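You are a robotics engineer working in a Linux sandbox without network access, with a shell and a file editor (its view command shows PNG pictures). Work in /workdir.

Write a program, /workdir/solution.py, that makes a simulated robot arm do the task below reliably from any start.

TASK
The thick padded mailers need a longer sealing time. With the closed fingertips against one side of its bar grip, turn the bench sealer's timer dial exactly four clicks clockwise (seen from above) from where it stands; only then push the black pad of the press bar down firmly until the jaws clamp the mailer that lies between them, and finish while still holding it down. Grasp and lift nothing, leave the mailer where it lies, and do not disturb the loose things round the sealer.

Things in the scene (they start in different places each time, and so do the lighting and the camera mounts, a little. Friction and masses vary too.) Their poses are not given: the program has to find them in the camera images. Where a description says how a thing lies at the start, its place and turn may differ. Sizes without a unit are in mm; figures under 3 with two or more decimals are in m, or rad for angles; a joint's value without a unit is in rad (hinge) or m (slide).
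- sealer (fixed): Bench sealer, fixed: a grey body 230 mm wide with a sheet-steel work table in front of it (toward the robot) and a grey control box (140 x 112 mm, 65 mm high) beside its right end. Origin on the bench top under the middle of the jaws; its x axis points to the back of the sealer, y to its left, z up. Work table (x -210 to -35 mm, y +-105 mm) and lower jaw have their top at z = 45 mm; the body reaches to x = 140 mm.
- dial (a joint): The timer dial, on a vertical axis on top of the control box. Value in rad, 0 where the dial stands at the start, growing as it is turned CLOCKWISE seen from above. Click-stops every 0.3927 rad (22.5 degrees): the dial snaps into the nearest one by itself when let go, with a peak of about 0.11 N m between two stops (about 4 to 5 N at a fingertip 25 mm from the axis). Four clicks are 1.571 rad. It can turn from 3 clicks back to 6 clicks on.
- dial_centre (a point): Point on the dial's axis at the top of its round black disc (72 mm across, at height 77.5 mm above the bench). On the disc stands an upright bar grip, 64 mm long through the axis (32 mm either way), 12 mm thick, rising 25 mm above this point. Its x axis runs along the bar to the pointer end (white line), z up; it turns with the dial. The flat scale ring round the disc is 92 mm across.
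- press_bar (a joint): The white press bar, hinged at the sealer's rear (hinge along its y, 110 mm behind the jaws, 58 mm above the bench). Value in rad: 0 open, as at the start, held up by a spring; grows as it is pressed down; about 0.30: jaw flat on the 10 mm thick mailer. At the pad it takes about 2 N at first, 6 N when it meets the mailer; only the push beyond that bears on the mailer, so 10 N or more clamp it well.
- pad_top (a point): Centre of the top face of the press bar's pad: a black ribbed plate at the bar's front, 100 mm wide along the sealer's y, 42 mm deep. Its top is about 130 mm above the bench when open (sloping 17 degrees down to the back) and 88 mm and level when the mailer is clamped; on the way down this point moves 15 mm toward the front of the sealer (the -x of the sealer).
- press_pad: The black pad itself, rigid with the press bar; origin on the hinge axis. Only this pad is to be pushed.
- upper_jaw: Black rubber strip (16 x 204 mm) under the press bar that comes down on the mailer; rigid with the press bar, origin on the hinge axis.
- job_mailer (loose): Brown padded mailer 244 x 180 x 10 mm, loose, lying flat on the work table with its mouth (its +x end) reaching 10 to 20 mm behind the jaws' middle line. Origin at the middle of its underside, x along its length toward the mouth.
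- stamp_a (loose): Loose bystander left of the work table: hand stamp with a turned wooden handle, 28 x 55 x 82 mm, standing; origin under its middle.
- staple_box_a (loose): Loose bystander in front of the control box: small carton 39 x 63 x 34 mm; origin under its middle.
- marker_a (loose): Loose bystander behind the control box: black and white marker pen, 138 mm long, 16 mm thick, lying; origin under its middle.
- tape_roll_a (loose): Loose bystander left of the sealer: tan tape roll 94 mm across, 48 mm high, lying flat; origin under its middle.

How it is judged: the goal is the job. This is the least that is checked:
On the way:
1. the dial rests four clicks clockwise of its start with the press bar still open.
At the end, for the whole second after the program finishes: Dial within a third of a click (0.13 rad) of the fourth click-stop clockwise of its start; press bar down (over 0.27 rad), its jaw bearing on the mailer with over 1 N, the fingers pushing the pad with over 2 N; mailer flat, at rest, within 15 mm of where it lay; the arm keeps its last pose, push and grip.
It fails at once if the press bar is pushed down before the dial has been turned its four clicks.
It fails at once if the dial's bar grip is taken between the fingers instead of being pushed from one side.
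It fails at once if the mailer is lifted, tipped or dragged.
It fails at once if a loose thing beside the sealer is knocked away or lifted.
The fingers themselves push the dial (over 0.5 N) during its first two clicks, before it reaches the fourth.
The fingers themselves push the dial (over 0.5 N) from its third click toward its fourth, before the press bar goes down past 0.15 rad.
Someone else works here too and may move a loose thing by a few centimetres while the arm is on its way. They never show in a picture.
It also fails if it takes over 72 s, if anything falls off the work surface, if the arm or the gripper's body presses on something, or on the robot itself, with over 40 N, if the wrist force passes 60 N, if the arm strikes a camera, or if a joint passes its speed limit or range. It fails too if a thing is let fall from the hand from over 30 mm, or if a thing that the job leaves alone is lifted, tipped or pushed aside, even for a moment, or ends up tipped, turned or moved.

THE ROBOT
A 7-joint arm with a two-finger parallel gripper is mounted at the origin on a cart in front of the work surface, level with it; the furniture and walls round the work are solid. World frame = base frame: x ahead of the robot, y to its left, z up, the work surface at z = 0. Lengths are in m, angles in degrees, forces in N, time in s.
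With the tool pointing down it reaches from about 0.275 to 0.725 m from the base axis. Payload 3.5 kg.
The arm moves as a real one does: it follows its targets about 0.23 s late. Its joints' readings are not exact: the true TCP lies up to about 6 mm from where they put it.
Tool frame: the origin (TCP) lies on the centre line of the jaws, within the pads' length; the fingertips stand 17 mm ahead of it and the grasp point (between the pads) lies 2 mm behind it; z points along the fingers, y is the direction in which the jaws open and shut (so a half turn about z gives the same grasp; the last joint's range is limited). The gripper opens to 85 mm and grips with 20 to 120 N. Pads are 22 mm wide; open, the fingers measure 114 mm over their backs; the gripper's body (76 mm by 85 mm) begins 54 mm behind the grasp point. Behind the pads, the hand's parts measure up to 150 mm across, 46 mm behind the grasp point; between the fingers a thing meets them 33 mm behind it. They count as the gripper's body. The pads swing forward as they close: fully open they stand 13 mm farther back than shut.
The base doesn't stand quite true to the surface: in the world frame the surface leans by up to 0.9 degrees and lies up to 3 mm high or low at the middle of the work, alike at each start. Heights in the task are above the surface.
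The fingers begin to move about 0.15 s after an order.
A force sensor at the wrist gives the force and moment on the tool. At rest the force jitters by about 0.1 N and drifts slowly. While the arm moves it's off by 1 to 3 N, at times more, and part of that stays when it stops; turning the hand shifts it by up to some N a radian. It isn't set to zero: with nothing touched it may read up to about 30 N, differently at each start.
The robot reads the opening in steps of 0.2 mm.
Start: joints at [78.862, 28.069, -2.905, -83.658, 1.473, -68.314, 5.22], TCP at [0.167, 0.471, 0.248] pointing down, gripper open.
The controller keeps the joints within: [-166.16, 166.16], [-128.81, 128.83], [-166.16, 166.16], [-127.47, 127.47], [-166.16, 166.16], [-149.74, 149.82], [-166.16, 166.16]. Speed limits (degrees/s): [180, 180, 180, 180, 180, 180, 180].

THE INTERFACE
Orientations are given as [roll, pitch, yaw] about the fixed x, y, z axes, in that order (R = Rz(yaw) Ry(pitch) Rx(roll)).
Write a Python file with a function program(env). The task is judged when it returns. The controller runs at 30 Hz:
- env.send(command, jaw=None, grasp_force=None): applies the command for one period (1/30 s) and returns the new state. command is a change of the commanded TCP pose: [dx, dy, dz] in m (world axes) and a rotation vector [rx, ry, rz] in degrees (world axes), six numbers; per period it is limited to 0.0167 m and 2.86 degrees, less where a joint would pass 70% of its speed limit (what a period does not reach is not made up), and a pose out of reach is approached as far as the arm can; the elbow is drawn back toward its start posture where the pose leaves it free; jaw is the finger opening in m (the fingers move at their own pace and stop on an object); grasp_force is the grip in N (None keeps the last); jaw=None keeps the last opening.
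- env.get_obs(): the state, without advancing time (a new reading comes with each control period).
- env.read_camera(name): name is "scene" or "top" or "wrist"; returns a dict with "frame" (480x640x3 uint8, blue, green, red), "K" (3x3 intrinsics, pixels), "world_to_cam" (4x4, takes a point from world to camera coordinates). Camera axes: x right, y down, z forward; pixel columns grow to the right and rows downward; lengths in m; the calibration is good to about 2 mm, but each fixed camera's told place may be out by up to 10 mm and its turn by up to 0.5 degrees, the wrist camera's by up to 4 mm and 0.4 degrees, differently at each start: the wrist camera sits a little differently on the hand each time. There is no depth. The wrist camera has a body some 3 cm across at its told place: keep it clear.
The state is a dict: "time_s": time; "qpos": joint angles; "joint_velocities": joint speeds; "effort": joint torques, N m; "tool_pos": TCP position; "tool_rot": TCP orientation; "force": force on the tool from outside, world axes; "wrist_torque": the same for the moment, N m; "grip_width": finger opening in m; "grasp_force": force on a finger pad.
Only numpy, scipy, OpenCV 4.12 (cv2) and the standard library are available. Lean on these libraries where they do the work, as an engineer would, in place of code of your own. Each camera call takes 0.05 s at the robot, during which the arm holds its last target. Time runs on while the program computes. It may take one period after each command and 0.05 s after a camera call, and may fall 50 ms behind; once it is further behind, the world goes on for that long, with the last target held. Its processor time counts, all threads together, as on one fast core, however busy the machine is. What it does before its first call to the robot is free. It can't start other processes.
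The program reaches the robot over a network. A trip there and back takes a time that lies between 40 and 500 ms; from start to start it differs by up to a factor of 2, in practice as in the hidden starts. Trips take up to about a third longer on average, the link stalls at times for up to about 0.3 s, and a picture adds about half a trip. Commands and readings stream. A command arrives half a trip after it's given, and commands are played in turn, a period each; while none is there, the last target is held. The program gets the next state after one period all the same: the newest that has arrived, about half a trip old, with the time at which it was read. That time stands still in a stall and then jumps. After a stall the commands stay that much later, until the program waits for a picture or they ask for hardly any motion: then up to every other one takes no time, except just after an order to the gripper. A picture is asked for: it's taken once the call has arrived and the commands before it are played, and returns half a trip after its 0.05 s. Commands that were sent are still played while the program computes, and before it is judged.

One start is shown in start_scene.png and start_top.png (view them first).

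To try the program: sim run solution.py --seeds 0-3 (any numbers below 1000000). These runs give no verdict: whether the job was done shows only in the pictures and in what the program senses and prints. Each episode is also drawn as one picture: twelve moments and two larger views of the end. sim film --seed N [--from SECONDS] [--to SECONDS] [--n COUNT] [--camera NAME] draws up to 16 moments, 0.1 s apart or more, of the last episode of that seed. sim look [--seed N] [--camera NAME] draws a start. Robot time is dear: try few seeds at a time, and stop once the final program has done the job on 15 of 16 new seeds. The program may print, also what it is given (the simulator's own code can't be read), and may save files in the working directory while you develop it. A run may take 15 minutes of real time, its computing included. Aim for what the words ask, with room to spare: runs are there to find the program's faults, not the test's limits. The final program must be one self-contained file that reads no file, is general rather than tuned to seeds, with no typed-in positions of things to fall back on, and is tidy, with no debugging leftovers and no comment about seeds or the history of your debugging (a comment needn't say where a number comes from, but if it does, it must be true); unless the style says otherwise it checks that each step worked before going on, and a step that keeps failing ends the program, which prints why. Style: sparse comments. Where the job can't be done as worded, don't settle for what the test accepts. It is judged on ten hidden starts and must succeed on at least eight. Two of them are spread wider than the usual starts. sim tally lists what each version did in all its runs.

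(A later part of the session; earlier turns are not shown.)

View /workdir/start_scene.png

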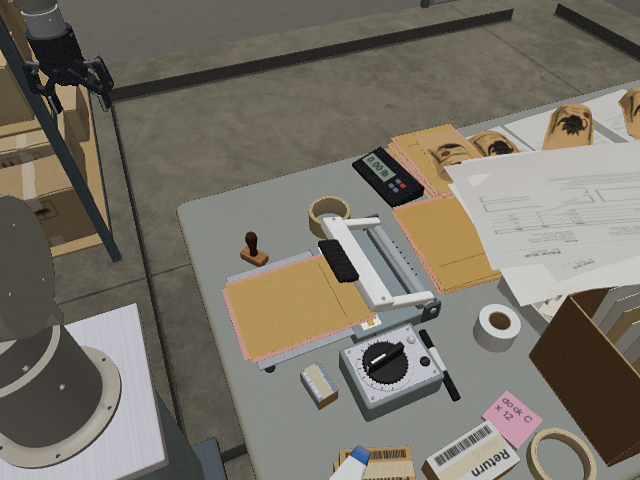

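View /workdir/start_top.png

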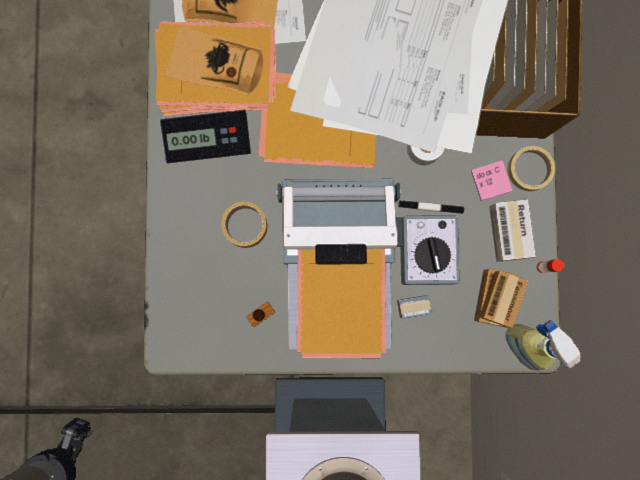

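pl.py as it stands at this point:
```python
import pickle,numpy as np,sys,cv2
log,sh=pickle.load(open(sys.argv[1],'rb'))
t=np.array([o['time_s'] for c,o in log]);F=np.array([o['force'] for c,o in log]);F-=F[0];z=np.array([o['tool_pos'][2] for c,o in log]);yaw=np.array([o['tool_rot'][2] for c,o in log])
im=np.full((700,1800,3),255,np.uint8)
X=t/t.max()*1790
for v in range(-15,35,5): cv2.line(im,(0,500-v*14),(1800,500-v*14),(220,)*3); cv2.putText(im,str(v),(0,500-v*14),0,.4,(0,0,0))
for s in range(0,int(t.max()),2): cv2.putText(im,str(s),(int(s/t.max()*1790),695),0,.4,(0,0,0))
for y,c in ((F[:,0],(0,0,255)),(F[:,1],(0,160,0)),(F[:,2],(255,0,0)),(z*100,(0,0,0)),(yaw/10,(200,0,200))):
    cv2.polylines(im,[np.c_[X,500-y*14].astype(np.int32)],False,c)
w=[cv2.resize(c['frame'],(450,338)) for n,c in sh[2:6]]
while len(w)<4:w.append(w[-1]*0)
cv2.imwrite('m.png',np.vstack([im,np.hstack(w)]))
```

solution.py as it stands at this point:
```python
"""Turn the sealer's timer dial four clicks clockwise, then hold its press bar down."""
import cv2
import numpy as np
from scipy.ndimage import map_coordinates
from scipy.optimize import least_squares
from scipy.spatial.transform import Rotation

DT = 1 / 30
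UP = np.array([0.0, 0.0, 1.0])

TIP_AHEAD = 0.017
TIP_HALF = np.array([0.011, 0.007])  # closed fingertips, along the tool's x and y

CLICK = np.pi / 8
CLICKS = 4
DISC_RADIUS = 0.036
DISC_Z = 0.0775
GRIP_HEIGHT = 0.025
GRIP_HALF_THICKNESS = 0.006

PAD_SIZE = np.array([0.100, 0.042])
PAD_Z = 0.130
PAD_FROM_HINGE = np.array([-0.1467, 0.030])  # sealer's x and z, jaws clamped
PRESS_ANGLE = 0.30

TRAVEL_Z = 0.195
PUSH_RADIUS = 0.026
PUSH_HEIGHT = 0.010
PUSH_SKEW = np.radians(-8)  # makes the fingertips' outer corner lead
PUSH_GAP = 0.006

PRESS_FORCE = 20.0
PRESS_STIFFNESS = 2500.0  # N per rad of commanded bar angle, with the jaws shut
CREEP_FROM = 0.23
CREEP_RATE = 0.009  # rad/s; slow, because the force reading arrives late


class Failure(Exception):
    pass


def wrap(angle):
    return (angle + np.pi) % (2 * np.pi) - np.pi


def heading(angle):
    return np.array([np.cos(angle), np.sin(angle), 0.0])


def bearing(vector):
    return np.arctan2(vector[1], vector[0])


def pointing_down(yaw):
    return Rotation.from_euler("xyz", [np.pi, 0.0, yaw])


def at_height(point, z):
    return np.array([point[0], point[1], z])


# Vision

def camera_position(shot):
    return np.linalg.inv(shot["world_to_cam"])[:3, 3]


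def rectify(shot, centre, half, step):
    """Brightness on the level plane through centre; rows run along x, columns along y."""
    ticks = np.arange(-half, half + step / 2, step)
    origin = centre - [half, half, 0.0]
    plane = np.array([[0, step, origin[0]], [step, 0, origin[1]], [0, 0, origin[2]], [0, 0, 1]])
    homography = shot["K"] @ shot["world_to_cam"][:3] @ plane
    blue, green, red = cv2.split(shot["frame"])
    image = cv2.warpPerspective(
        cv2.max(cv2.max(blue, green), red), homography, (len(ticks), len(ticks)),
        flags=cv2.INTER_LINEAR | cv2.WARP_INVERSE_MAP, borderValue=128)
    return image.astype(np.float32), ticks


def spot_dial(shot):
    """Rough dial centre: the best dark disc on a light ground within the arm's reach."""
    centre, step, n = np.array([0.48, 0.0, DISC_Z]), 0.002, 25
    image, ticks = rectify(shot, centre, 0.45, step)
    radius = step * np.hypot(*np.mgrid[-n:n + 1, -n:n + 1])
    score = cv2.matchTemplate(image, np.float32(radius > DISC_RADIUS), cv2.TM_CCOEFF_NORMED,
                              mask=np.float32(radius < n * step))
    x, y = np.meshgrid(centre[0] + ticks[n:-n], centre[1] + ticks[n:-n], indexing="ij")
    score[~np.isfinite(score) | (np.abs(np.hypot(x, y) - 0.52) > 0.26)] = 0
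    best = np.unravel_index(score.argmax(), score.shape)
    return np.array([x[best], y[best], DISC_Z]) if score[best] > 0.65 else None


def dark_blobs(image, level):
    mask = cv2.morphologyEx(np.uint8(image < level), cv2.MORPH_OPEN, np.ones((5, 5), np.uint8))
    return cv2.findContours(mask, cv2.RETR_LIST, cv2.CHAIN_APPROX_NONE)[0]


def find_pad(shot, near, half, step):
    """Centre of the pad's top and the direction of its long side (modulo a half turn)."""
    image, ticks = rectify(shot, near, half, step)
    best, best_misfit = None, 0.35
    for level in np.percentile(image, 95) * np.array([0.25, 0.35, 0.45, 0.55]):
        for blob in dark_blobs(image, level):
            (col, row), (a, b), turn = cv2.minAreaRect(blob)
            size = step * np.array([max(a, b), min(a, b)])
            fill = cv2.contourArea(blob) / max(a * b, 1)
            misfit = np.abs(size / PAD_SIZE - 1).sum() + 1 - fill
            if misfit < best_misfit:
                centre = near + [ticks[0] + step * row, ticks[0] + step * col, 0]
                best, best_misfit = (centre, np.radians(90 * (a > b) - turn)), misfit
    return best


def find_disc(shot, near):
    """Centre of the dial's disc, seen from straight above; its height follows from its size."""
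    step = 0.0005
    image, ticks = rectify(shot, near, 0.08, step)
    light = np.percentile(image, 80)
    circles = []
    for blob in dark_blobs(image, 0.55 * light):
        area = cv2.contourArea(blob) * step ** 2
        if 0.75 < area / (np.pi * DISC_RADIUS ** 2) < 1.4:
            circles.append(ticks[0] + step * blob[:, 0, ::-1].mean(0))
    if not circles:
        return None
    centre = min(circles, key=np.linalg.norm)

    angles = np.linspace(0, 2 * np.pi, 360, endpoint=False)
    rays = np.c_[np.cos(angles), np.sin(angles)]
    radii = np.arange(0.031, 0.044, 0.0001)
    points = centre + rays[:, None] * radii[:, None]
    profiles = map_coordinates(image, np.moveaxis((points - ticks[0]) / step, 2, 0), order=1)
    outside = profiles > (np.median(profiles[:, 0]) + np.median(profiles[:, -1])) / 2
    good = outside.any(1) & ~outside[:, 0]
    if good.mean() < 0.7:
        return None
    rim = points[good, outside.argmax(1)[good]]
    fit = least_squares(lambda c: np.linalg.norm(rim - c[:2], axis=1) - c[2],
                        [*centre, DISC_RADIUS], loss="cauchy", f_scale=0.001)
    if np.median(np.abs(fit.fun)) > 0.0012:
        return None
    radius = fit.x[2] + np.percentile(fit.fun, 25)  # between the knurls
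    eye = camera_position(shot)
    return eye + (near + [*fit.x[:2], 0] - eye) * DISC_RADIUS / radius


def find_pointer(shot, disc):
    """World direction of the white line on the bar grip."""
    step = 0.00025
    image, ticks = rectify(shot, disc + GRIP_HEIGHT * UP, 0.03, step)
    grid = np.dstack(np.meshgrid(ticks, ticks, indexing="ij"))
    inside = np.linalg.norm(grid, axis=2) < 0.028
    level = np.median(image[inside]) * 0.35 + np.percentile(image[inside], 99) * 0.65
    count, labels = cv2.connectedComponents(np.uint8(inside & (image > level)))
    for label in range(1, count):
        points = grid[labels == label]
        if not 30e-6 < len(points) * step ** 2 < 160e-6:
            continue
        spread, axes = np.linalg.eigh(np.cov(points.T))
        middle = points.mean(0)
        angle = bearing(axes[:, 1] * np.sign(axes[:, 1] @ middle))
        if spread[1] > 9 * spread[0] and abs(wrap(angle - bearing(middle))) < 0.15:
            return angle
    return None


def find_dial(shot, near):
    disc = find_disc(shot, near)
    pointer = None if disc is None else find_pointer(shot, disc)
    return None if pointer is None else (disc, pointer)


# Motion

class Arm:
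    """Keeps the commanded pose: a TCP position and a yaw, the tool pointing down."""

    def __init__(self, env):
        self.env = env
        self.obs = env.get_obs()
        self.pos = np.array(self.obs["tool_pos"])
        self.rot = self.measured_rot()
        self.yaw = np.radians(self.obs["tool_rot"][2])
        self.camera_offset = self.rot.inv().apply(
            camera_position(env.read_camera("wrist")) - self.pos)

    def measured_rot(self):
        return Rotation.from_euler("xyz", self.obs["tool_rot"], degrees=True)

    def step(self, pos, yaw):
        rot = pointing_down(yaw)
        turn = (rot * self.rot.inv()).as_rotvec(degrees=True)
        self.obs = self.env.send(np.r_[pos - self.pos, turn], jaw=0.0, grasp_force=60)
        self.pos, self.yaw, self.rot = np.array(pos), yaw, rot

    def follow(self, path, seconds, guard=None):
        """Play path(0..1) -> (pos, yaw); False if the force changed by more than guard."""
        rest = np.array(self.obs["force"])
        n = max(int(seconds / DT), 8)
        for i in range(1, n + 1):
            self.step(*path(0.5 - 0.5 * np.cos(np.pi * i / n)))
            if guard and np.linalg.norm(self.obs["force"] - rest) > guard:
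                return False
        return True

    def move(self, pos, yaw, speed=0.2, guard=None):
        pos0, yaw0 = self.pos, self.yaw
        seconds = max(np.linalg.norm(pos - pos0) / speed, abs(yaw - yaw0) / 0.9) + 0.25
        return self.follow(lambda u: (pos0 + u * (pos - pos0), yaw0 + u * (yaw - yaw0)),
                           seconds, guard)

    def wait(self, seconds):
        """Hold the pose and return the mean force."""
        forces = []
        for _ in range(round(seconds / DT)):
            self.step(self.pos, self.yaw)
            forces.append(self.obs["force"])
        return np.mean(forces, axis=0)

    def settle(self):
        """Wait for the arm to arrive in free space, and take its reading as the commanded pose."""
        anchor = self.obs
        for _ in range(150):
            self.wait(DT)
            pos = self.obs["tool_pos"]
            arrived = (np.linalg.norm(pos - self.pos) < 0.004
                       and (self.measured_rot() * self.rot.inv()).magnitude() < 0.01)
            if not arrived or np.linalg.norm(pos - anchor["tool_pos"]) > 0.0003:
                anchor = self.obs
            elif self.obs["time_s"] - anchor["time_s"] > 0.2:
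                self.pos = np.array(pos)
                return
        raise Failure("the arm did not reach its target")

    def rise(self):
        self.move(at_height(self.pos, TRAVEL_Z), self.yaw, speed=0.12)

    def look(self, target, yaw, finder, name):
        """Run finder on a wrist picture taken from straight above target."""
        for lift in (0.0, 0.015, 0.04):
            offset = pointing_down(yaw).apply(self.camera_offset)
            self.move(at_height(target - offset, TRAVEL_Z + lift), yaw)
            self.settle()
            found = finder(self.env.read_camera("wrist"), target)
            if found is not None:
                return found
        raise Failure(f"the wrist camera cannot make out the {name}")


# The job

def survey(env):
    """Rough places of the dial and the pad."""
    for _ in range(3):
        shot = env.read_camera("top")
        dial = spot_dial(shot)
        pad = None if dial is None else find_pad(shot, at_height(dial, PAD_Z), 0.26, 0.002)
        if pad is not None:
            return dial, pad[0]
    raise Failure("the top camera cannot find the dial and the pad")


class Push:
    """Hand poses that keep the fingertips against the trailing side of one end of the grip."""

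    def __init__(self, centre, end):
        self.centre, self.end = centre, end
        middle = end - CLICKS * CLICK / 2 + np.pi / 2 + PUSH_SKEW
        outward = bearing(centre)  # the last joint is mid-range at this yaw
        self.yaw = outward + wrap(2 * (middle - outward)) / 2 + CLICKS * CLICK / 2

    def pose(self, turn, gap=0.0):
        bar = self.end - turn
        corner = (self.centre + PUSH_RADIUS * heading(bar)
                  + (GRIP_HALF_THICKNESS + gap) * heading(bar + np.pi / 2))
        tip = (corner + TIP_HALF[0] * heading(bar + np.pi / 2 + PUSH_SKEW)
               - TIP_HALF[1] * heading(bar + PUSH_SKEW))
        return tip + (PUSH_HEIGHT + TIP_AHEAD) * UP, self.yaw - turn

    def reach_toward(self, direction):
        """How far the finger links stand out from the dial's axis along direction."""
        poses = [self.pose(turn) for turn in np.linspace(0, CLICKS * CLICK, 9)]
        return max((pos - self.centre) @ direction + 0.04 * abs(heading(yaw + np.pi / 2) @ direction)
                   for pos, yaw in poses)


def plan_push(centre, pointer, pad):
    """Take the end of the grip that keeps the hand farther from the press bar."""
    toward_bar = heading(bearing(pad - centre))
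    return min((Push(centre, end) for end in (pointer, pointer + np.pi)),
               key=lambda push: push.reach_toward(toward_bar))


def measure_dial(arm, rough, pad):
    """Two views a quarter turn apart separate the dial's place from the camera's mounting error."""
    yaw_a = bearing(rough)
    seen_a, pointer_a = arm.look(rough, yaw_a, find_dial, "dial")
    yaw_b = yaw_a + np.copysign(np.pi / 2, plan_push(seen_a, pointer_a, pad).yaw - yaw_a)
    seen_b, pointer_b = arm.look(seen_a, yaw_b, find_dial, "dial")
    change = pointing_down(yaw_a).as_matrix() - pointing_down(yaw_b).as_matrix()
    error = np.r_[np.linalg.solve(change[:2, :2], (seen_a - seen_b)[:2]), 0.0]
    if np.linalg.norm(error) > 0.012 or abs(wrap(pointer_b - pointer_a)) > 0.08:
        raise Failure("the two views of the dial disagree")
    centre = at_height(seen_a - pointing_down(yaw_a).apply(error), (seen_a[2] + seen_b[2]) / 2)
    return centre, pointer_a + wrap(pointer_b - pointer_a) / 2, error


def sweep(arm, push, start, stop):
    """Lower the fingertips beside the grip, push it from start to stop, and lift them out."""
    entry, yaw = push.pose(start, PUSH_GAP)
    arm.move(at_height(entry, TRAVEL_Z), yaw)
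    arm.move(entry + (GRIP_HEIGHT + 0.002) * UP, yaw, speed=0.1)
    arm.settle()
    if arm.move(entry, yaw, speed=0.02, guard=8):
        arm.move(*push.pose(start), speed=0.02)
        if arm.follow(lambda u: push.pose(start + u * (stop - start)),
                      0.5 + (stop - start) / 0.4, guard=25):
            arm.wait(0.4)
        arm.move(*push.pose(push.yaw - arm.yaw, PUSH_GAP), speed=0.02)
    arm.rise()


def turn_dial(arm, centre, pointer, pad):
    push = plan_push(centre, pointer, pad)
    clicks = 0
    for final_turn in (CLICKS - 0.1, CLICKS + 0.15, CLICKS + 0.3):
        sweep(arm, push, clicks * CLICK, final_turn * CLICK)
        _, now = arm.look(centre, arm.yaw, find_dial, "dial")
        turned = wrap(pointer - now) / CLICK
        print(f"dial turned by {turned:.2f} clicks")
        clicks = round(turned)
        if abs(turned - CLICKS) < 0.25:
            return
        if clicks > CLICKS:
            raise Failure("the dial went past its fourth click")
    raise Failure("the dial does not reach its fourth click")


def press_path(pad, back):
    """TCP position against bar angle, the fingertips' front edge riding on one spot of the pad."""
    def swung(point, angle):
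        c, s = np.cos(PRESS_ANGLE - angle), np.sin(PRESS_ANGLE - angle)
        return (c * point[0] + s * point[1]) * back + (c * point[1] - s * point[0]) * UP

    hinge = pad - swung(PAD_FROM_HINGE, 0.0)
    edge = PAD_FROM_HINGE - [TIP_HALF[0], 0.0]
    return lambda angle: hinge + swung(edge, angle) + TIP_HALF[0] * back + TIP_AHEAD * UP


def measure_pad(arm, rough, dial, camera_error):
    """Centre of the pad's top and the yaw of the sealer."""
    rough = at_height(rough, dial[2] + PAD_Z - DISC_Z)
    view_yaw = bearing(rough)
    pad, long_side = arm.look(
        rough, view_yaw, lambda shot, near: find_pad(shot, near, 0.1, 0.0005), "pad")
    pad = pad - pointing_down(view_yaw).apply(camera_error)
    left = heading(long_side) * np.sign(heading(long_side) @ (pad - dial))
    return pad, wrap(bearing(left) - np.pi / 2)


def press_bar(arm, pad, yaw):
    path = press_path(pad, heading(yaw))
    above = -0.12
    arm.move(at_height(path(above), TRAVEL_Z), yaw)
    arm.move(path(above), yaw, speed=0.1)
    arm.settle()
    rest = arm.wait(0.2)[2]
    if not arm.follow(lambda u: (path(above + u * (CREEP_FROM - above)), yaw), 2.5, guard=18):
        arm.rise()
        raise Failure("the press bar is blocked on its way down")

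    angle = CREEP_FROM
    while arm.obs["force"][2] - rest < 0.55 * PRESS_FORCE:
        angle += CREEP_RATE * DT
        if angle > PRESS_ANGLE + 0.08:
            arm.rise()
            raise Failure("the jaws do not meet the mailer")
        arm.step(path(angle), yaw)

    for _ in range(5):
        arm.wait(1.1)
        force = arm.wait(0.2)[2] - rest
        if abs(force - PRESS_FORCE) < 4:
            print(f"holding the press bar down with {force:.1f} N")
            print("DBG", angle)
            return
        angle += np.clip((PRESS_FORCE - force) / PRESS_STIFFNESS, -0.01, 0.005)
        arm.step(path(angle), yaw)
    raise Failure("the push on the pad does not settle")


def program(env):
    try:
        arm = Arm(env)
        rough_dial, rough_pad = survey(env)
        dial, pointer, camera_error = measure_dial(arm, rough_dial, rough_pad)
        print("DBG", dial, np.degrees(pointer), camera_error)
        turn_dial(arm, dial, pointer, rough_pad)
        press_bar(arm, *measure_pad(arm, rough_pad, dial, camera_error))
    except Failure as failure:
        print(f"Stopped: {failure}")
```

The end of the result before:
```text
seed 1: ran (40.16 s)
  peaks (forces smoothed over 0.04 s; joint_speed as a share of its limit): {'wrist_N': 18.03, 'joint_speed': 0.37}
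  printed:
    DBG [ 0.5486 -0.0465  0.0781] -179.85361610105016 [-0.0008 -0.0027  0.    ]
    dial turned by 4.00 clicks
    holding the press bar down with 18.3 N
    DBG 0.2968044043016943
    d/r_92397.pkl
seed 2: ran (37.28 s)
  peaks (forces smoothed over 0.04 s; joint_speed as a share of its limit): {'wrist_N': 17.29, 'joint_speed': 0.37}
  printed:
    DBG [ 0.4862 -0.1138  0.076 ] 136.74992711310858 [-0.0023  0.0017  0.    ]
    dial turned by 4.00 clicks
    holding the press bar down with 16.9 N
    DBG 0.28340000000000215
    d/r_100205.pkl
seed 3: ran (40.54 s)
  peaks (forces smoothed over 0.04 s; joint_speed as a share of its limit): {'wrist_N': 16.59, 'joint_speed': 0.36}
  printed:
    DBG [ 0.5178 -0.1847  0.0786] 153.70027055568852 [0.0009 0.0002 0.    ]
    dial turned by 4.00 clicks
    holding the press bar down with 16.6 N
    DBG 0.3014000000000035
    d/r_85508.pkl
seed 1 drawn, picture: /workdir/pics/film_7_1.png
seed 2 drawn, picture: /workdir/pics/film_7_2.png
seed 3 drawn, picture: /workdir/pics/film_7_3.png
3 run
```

```bash
cd /workdir; for k in 92397 100205 85508; do python3 pl.py d/r_$k.pkl; cp m.png m_$k.png; done; python3 -c "
import cv2,numpy as np
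cv2.imwrite('m.png',np.vstack([cv2.imread(f'm_{k}.png')[150:700] for k in (92397,100205,85508)]))"; sim film --seed 2 --from 10 --to 19 --n 12 --camera wrist;  sim film --seed 2 --from 10 --to 19 --n 12 --camera scene
```

View /workdir/m.png

```text
picture: /workdir/pics/part_0_2.png
picture: /workdir/pics/part_1_2.png
```

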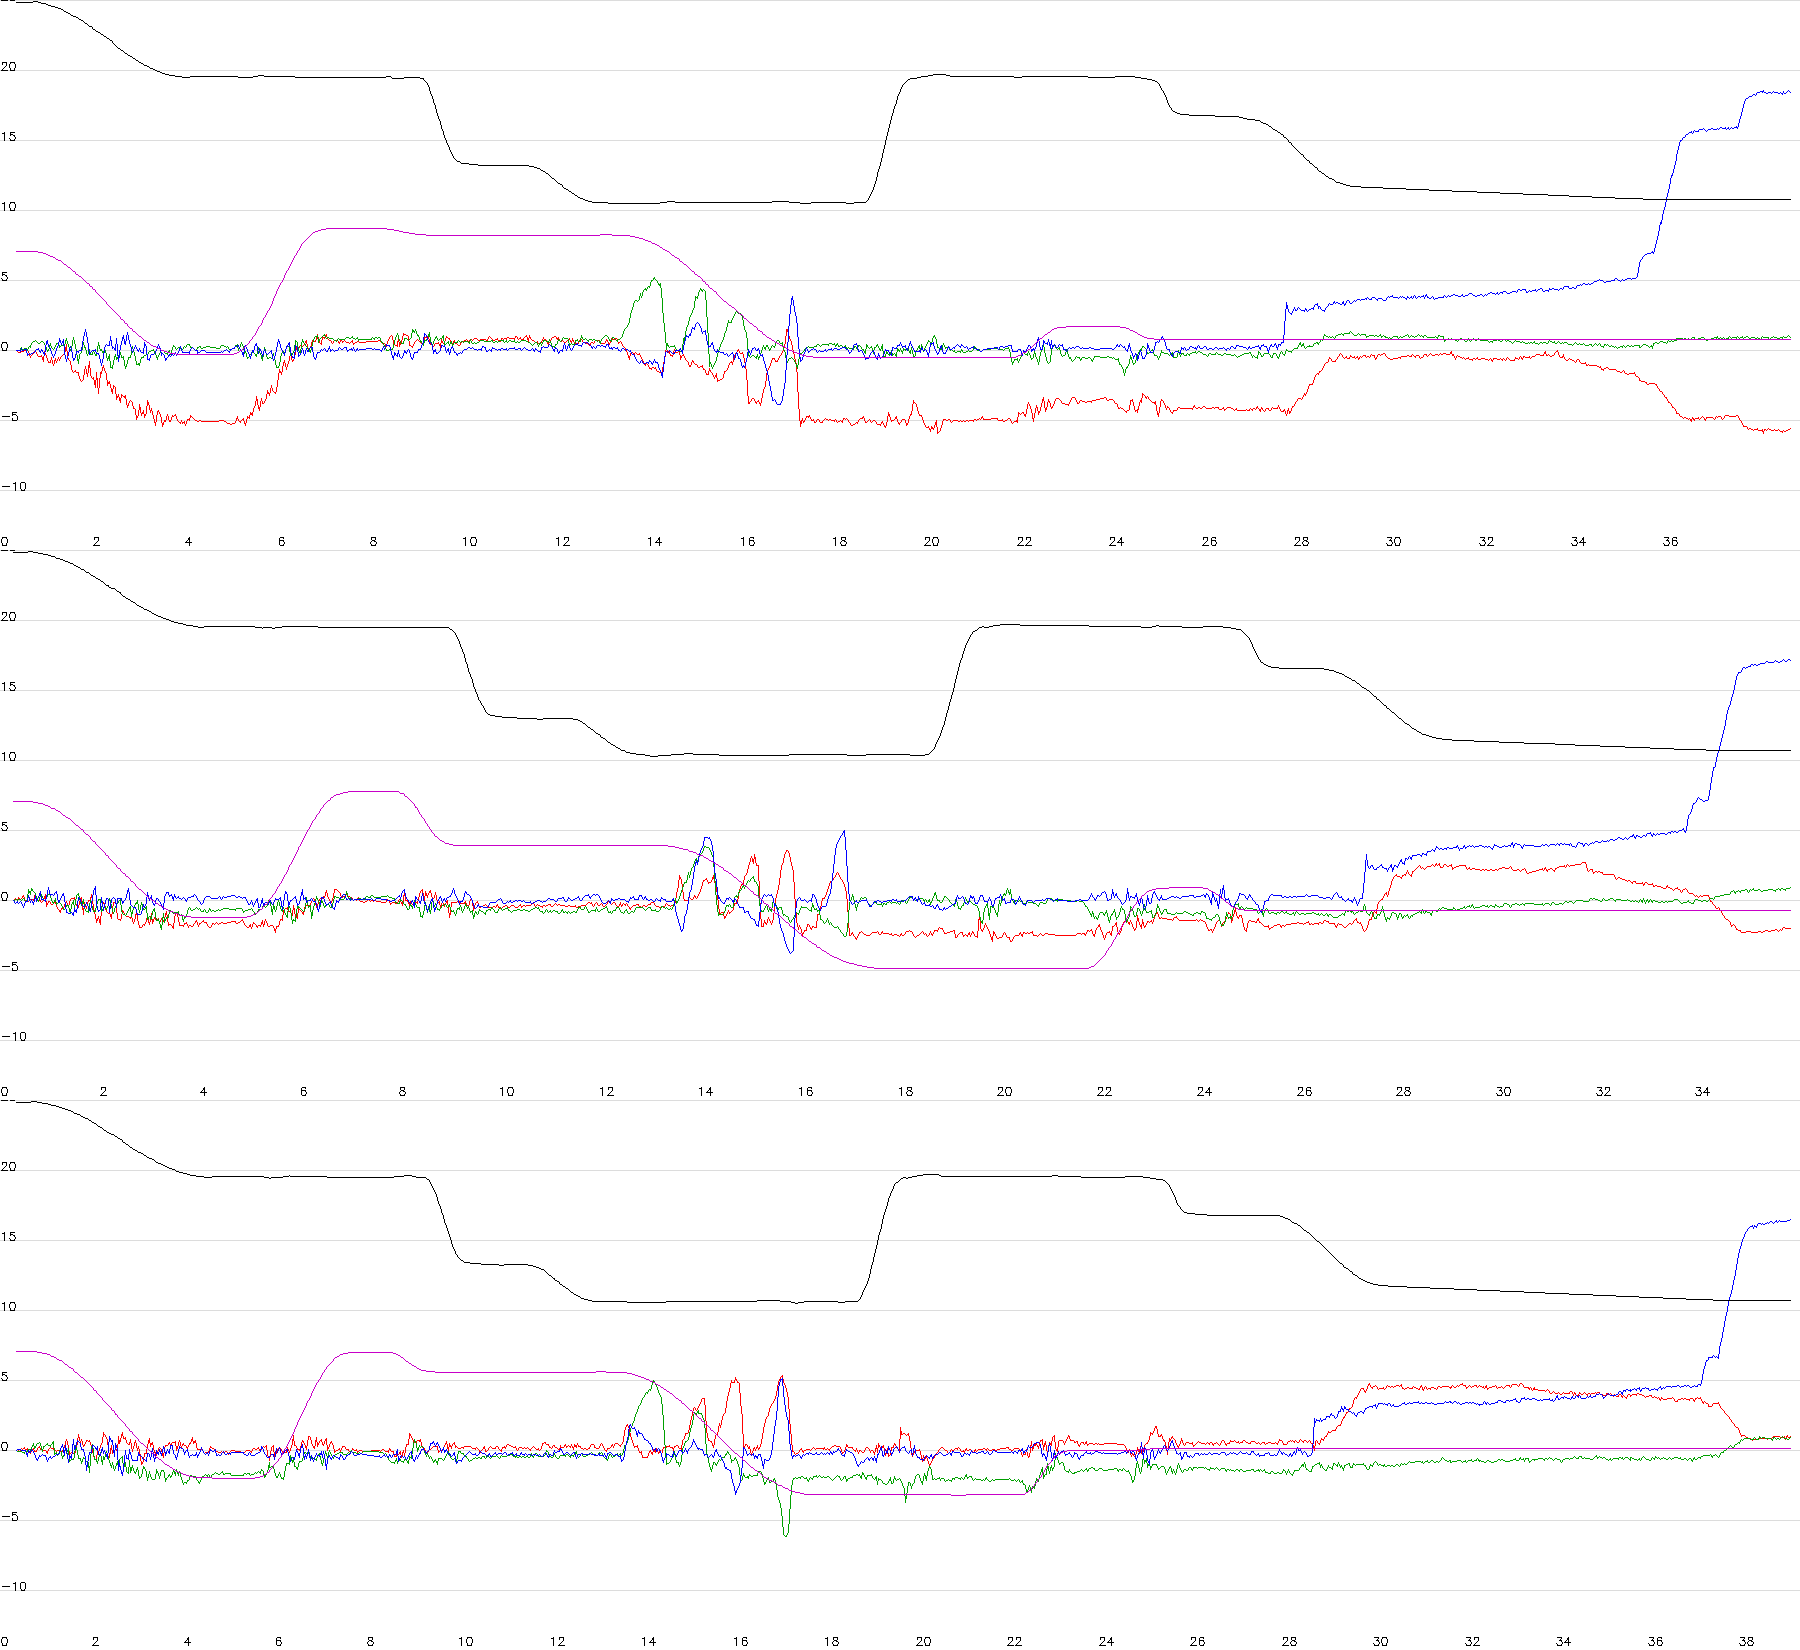

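View /workdir/pics/part_0_2.png

View /workdir/pics/part_1_2.png

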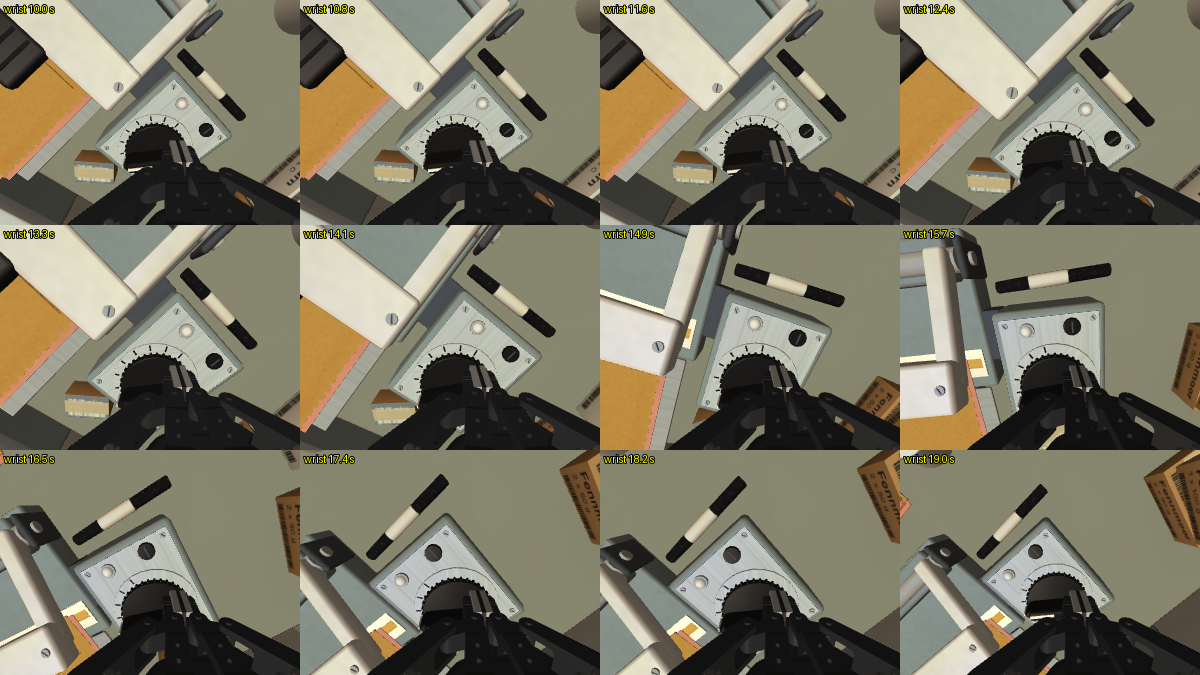

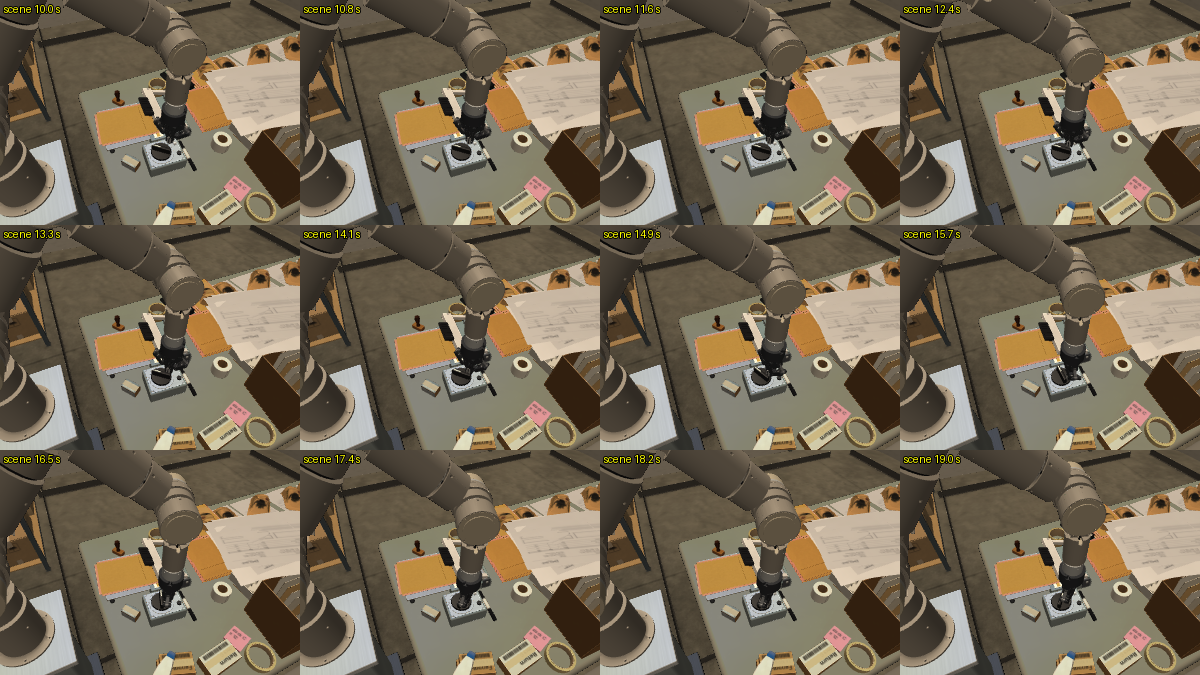

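```bash
cd /workdir; for s in $(seq 100 139); do sim look --seed $s --camera top; done | tail -1; cat > t2.py <<'E'
from solution import *
import pickle,glob
np.set_printoptions(precision=4,suppress=True)
top,L,sc=pickle.load(open('d/p1_520.pkl','rb'))
R=[]
for i in range(11,51):
    s=dict(top,frame=cv2.imread(f'pics/look_{i}.png')); d=spot_dial(s); p=None if d is None else find_pad(s,at_height(d,PAD_Z),.26,.002)
    if p is None: print('fail',i,d); continue
    R.append([*d[:2],np.linalg.norm((p[0]-d)[:2]),np.degrees(p[1])%180-90,s['frame'].mean()])
R=np.array(R);print(len(R),R.min(0),R.max(0))
rng=np.random.default_rng(0)
for f in glob.glob('d/r_*.pkl'):
    log,sh=pickle.load(open(f,'rb'))
    d=spot_dial(sh[1][1]);p=find_pad(sh[1][1],at_height(d,PAD_Z),.26,.002)[0]
    for k,(n,c) in enumerate(sh[1:6]):
        out=[]
        for g,ga in ((1,1),(.45,1),(1.6,1),(1,.6),(1,1.5)):
            s=dict(c,frame=np.clip(255*(c['frame']/255.)**ga*g+rng.normal(0,3,c['frame'].shape),0,255).astype(np.uint8))
            if k==0: r=spot_dial(s); r=None if r is None else find_pad(s,at_height(r,PAD_Z),.26,.002)
            elif k<4: r=find_dial(s,d+[.012,-.012,0])
            else: r=find_pad(s,p+[.012,-.012,0],.1,.0005)
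            out.append(np.full(4,np.nan) if r is None else np.r_[r[0]*1000,np.degrees(r[1])])
        out=np.array(out);print(f,k,out[0].round(1),np.abs(out-out[0]).max(0).round(1),np.isnan(out[:,0]).astype(int))
    F=np.array([o['force'] for c,o in log]);z=np.array([o['tool_pos'][2] for c,o in log]);y=np.array([o['tool_rot'][2] for c,o in log]);t=np.array([o['time_s'] for c,o in log])
    i=np.where((z<.112)&(t<24))[0]; dF=np.linalg.norm(F[i+2,:2]-F[i,:2],axis=1)
    print('snaps at clicks',((y[i[0]]-y[i][dF>2])/22.5).round(2), 'maxq',np.abs([o['qpos'] for c,o in log]).max(0).round())
E
python3 t2.py
```

```text
picture: /workdir/pics/look_50.png
40 [ 0.444  -0.196   0.183  -9.8658 96.027 ] [  0.542   -0.034    0.1929   7.4314 123.2412]
d/r_95729.pkl 0 [511.7  59.2 130.   80.8] [0.1 0.2 0.  1. ] [0 0 0 0 0]
d/r_95729.pkl 1 [ 482.1 -130.9   77.7 -170. ] [0.1 0.  0.7 0.1] [0 0 0 0 0]
d/r_95729.pkl 2 [ 484.5 -131.9   76.9 -170.2] [0.  0.1 0.5 0.4] [0 0 0 0 0]
d/r_95729.pkl 3 [ 482.8 -132.1   77.4   99.8] [0.  0.  0.6 0.1] [0 0 0 0 0]
d/r_95729.pkl 4 [509.6  54.5 130.   81.5] [0.1 0.1 0.  0.1] [0 0 0 0 0]
snaps at clicks [-0.   -0.    0.28  0.3   0.33  0.36  1.41  1.45  1.5   1.54  2.52  2.57
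  2.61  2.7   3.71  3.72  3.78] maxq [ 79.  45.  27. 110.  14.  68. 113.]
d/r_85508.pkl 0 [509.8  -1.1 130.  -88.5] [0.2 0.9 0.  1.5] [0 0 0 0 0]
d/r_85508.pkl 1 [ 518.6 -185.2   79.   153.7] [0.  0.  0.4 0.1] [0 0 0 0 0]
d/r_85508.pkl 2 [ 518.3 -183.9   78.3  153.7] [nan nan nan nan] [0 0 1 1 0]
d/r_85508.pkl 3 [ 518.4 -185.2   78.9   63.7] [0.  0.  0.4 0.1] [0 0 0 0 0]
d/r_85508.pkl 4 [514.4   3.3 130.  -89. ] [0.1 0.  0.  0. ] [0 0 0 0 0]
snaps at clicks [0.48 0.52 1.61 1.66 2.67 2.72 3.61 3.7  3.73 3.75] maxq [ 79.  49.  27. 109.  14.  68.  88.]
d/r_100205.pkl 0 [512.4  78.1 130.   82.6] [0.1 0.5 0.  0.7] [0 0 0 0 0]
d/r_100205.pkl 1 [ 483.6 -115.    76.4  136.8] [0.  0.  0.7 0. ] [0 0 0 0 0]
d/r_100205.pkl 2 [ 487.4 -116.4   75.7  136.8] [0.  0.  0.6 0.1] [0 0 0 0 0]
d/r_100205.pkl 3 [ 483.3 -112.7   76.2   46.7] [0.  0.  0.6 0.1] [0 0 0 0 0]
d/r_100205.pkl 4 [506.9  71.3 130.   82.5] [0.1 0.2 0.  0.1] [0 0 0 0 0]
snaps at clicks [0.52 0.56 0.59 1.58 1.62 1.67 2.55 2.6  2.65 3.7  3.71] maxq [ 79.  45.  27. 109.  14.  68.  92.]
d/r_92397.pkl 0 [511.6 153.7 130.  -82.4] [0.2 0.1 0.  0.3] [0 0 0 0 0]
d/r_92397.pkl 1 [ 547.9  -43.7   78.6 -179.8] [  0.    0.1   0.6 359.8] [0 0 0 0 0]
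d/r_92397.pkl 2 [ 545.8  -47.2   77.7 -179.9] [0.  0.  0.8 0.1] [0 0 0 0 0]
d/r_92397.pkl 3 [547.8 -43.7  78.6  90.1] [0.  0.  0.8 0.2] [0 0 0 0 0]
d/r_92397.pkl 4 [521.6 142.2 130.  -82.6] [0.1 0.  0.  0.1] [0 0 0 0 0]
snaps at clicks [0.42 0.43 1.51 1.55 2.64 2.68 3.74 3.75] maxq [ 79.  49.  22. 103.  12.  68.  90.]
```

```bash
cd /workdir; cat > t3.py <<'E'
from solution import *
import pickle
log,sh=pickle.load(open('d/r_85508.pkl','rb'))
c=sh[3][1];s=dict(c,frame=np.clip(c['frame']*1.6,0,255).astype(np.uint8))
d=find_disc(s,np.array([.52,-.185,.0775]));print(d)
im,_=rectify(s,np.array([.5183,-.1839,.103]),.04,.0002)
cv2.imwrite('m.png',np.hstack([c['frame'],s['frame'],cv2.cvtColor(cv2.resize(im,(480,480)).astype(np.uint8),cv2.COLOR_GRAY2BGR)]))
E
python3 t3.py
```

View /workdir/m.png

```text
None
```

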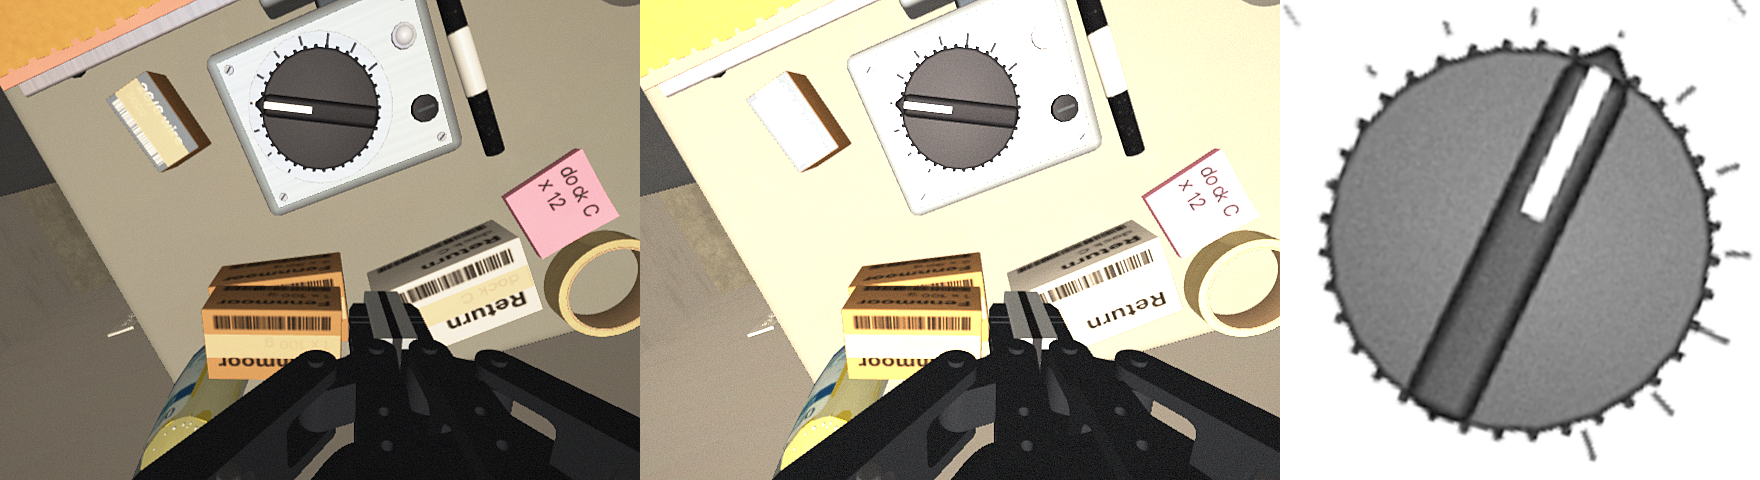

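```bash
cd /workdir; python3 - <<'E'
s=open('solution.py').read()
old=s[s.index("    light = np.percentile(image, 80)"):s.index("    if not circles:")]
s=s.replace(old,'''    circles = []
    for level in np.percentile(image, 80) * np.array([0.5, 0.65, 0.8]):  # the disc is glossy
        for blob in dark_blobs(image, level):
            (col, row), size, _ = cv2.minAreaRect(blob)
            area = cv2.contourArea(blob) * step ** 2
            if 0.8 < area / (np.pi * DISC_RADIUS ** 2) < 1.35 and max(size) < 1.2 * min(size):
                circles.append(ticks[0] + step * np.array([row, col]))
''')
s=s.replace("[0.25, 0.35, 0.45, 0.55]","[0.25, 0.35, 0.45, 0.55, 0.65]")
s=s.replace("(CLICKS - 0.1, CLICKS + 0.15, CLICKS + 0.3)","(CLICKS + 0.05, CLICKS + 0.3, CLICKS + 0.45)")
s=''.join(l for l in s.splitlines(True) if 'DBG' not in l)
open('solution.py','w').write(s)
E
python3 t2.py | grep -v snaps | cut -c1-110
python3 - <<'E'
import pickle,cv2,numpy as np
top,L,sc=pickle.load(open('/workdir/d/p1_520.pkl','rb'))
def blue(c,box):
    f=c['frame'].astype(int);m=(f[...,0]>f[...,2]+45);m[:box[1]]=0;m[:,:box[0]]=0;m[box[3]:]=0;m[:,box[2]:]=0
    v,u=np.nonzero(m);print(len(u),u.mean(),v.mean());return np.array([[u.mean()],[v.mean()]])
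X=cv2.triangulatePoints(top['K']@top['world_to_cam'][:3],sc['K']@sc['world_to_cam'][:3],blue(top,(530,290,600,340)),blue(sc,(300,420,420,480)));print(X[:3,0]/X[3])
E
```

```text
40 [  0.444   -0.196    0.183  -10.1247  96.027 ] [  0.542   -0.034    0.1934   7.7652 123.2412]
d/r_95729.pkl 0 [511.6  59.3 130.   81. ] [0.2 0.1 0.  0.2] [0 0 0 0 0]
d/r_95729.pkl 1 [ 482.1 -130.9   77.6 -170.1] [0.  0.  0.5 0.1] [0 0 0 0 0]
d/r_95729.pkl 2 [ 484.5 -132.    76.9 -170.2] [0.  0.1 0.5 0.3] [0 0 0 0 0]
d/r_95729.pkl 3 [ 482.7 -132.1   77.4   99.7] [0.  0.1 0.5 0.1] [0 0 0 0 0]
d/r_95729.pkl 4 [509.5  54.5 130.   81.4] [0.1 0.1 0.  0.1] [0 0 0 0 0]
  2.61  2.7   3.71  3.72  3.78] maxq [ 79.  45.  27. 110.  14.  68. 113.]
d/r_85508.pkl 0 [510.  -1. 130. -90.] [0.  1.  0.  1.6] [0 0 0 0 0]
d/r_85508.pkl 1 [ 518.5 -185.2   79.1  153.7] [0.1 0.  0.4 0. ] [0 0 0 0 0]
d/r_85508.pkl 2 [ 518.3 -183.9   78.2  153.7] [0.  0.1 0.3 0.1] [0 0 0 0 0]
d/r_85508.pkl 3 [ 518.3 -185.2   79.    63.7] [0.1 0.  0.6 0.1] [0 0 0 0 0]
d/r_85508.pkl 4 [514.3   3.5 130.  -89. ] [0.1 0.  0.  0.1] [0 0 0 0 0]
d/r_100205.pkl 0 [512.2  78.  130.   82.9] [0.2 0.3 0.  1.4] [0 0 0 0 0]
d/r_100205.pkl 1 [ 483.6 -115.    76.4  136.7] [0.1 0.  0.7 0.1] [0 0 0 0 0]
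d/r_100205.pkl 2 [ 487.4 -116.3   75.5  136.8] [nan nan nan nan] [0 0 0 1 0]
d/r_100205.pkl 3 [ 483.2 -112.7   76.3   46.8] [0.1 0.1 0.6 0.1] [0 0 0 0 0]
d/r_100205.pkl 4 [506.9  71.4 130.   82.5] [0.  0.1 0.  0. ] [0 0 0 0 0]
d/r_92397.pkl 0 [511.5 153.8 130.  -82.1] [0.2 0.2 0.  0.2] [0 0 0 0 0]
d/r_92397.pkl 1 [ 547.9  -43.7   78.7 -179.8] [0.  0.  0.7 0.2] [0 0 0 0 0]
d/r_92397.pkl 2 [ 545.8  -47.1   77.6 -179.9] [0.  0.  0.8 0.1] [0 0 0 0 0]
d/r_92397.pkl 3 [547.8 -43.7  78.6  90.1] [0.  0.  0.7 0.2] [0 0 0 0 0]
d/r_92397.pkl 4 [521.6 142.3 130.  -82.6] [0.1 0.  0.  0. ] [0 0 0 0 0]
109 556.6146788990826 319.6238532110092
66 381.0151515151515 477.1060606060606
[ 0.37711917 -0.33770187  0.26729071]
```

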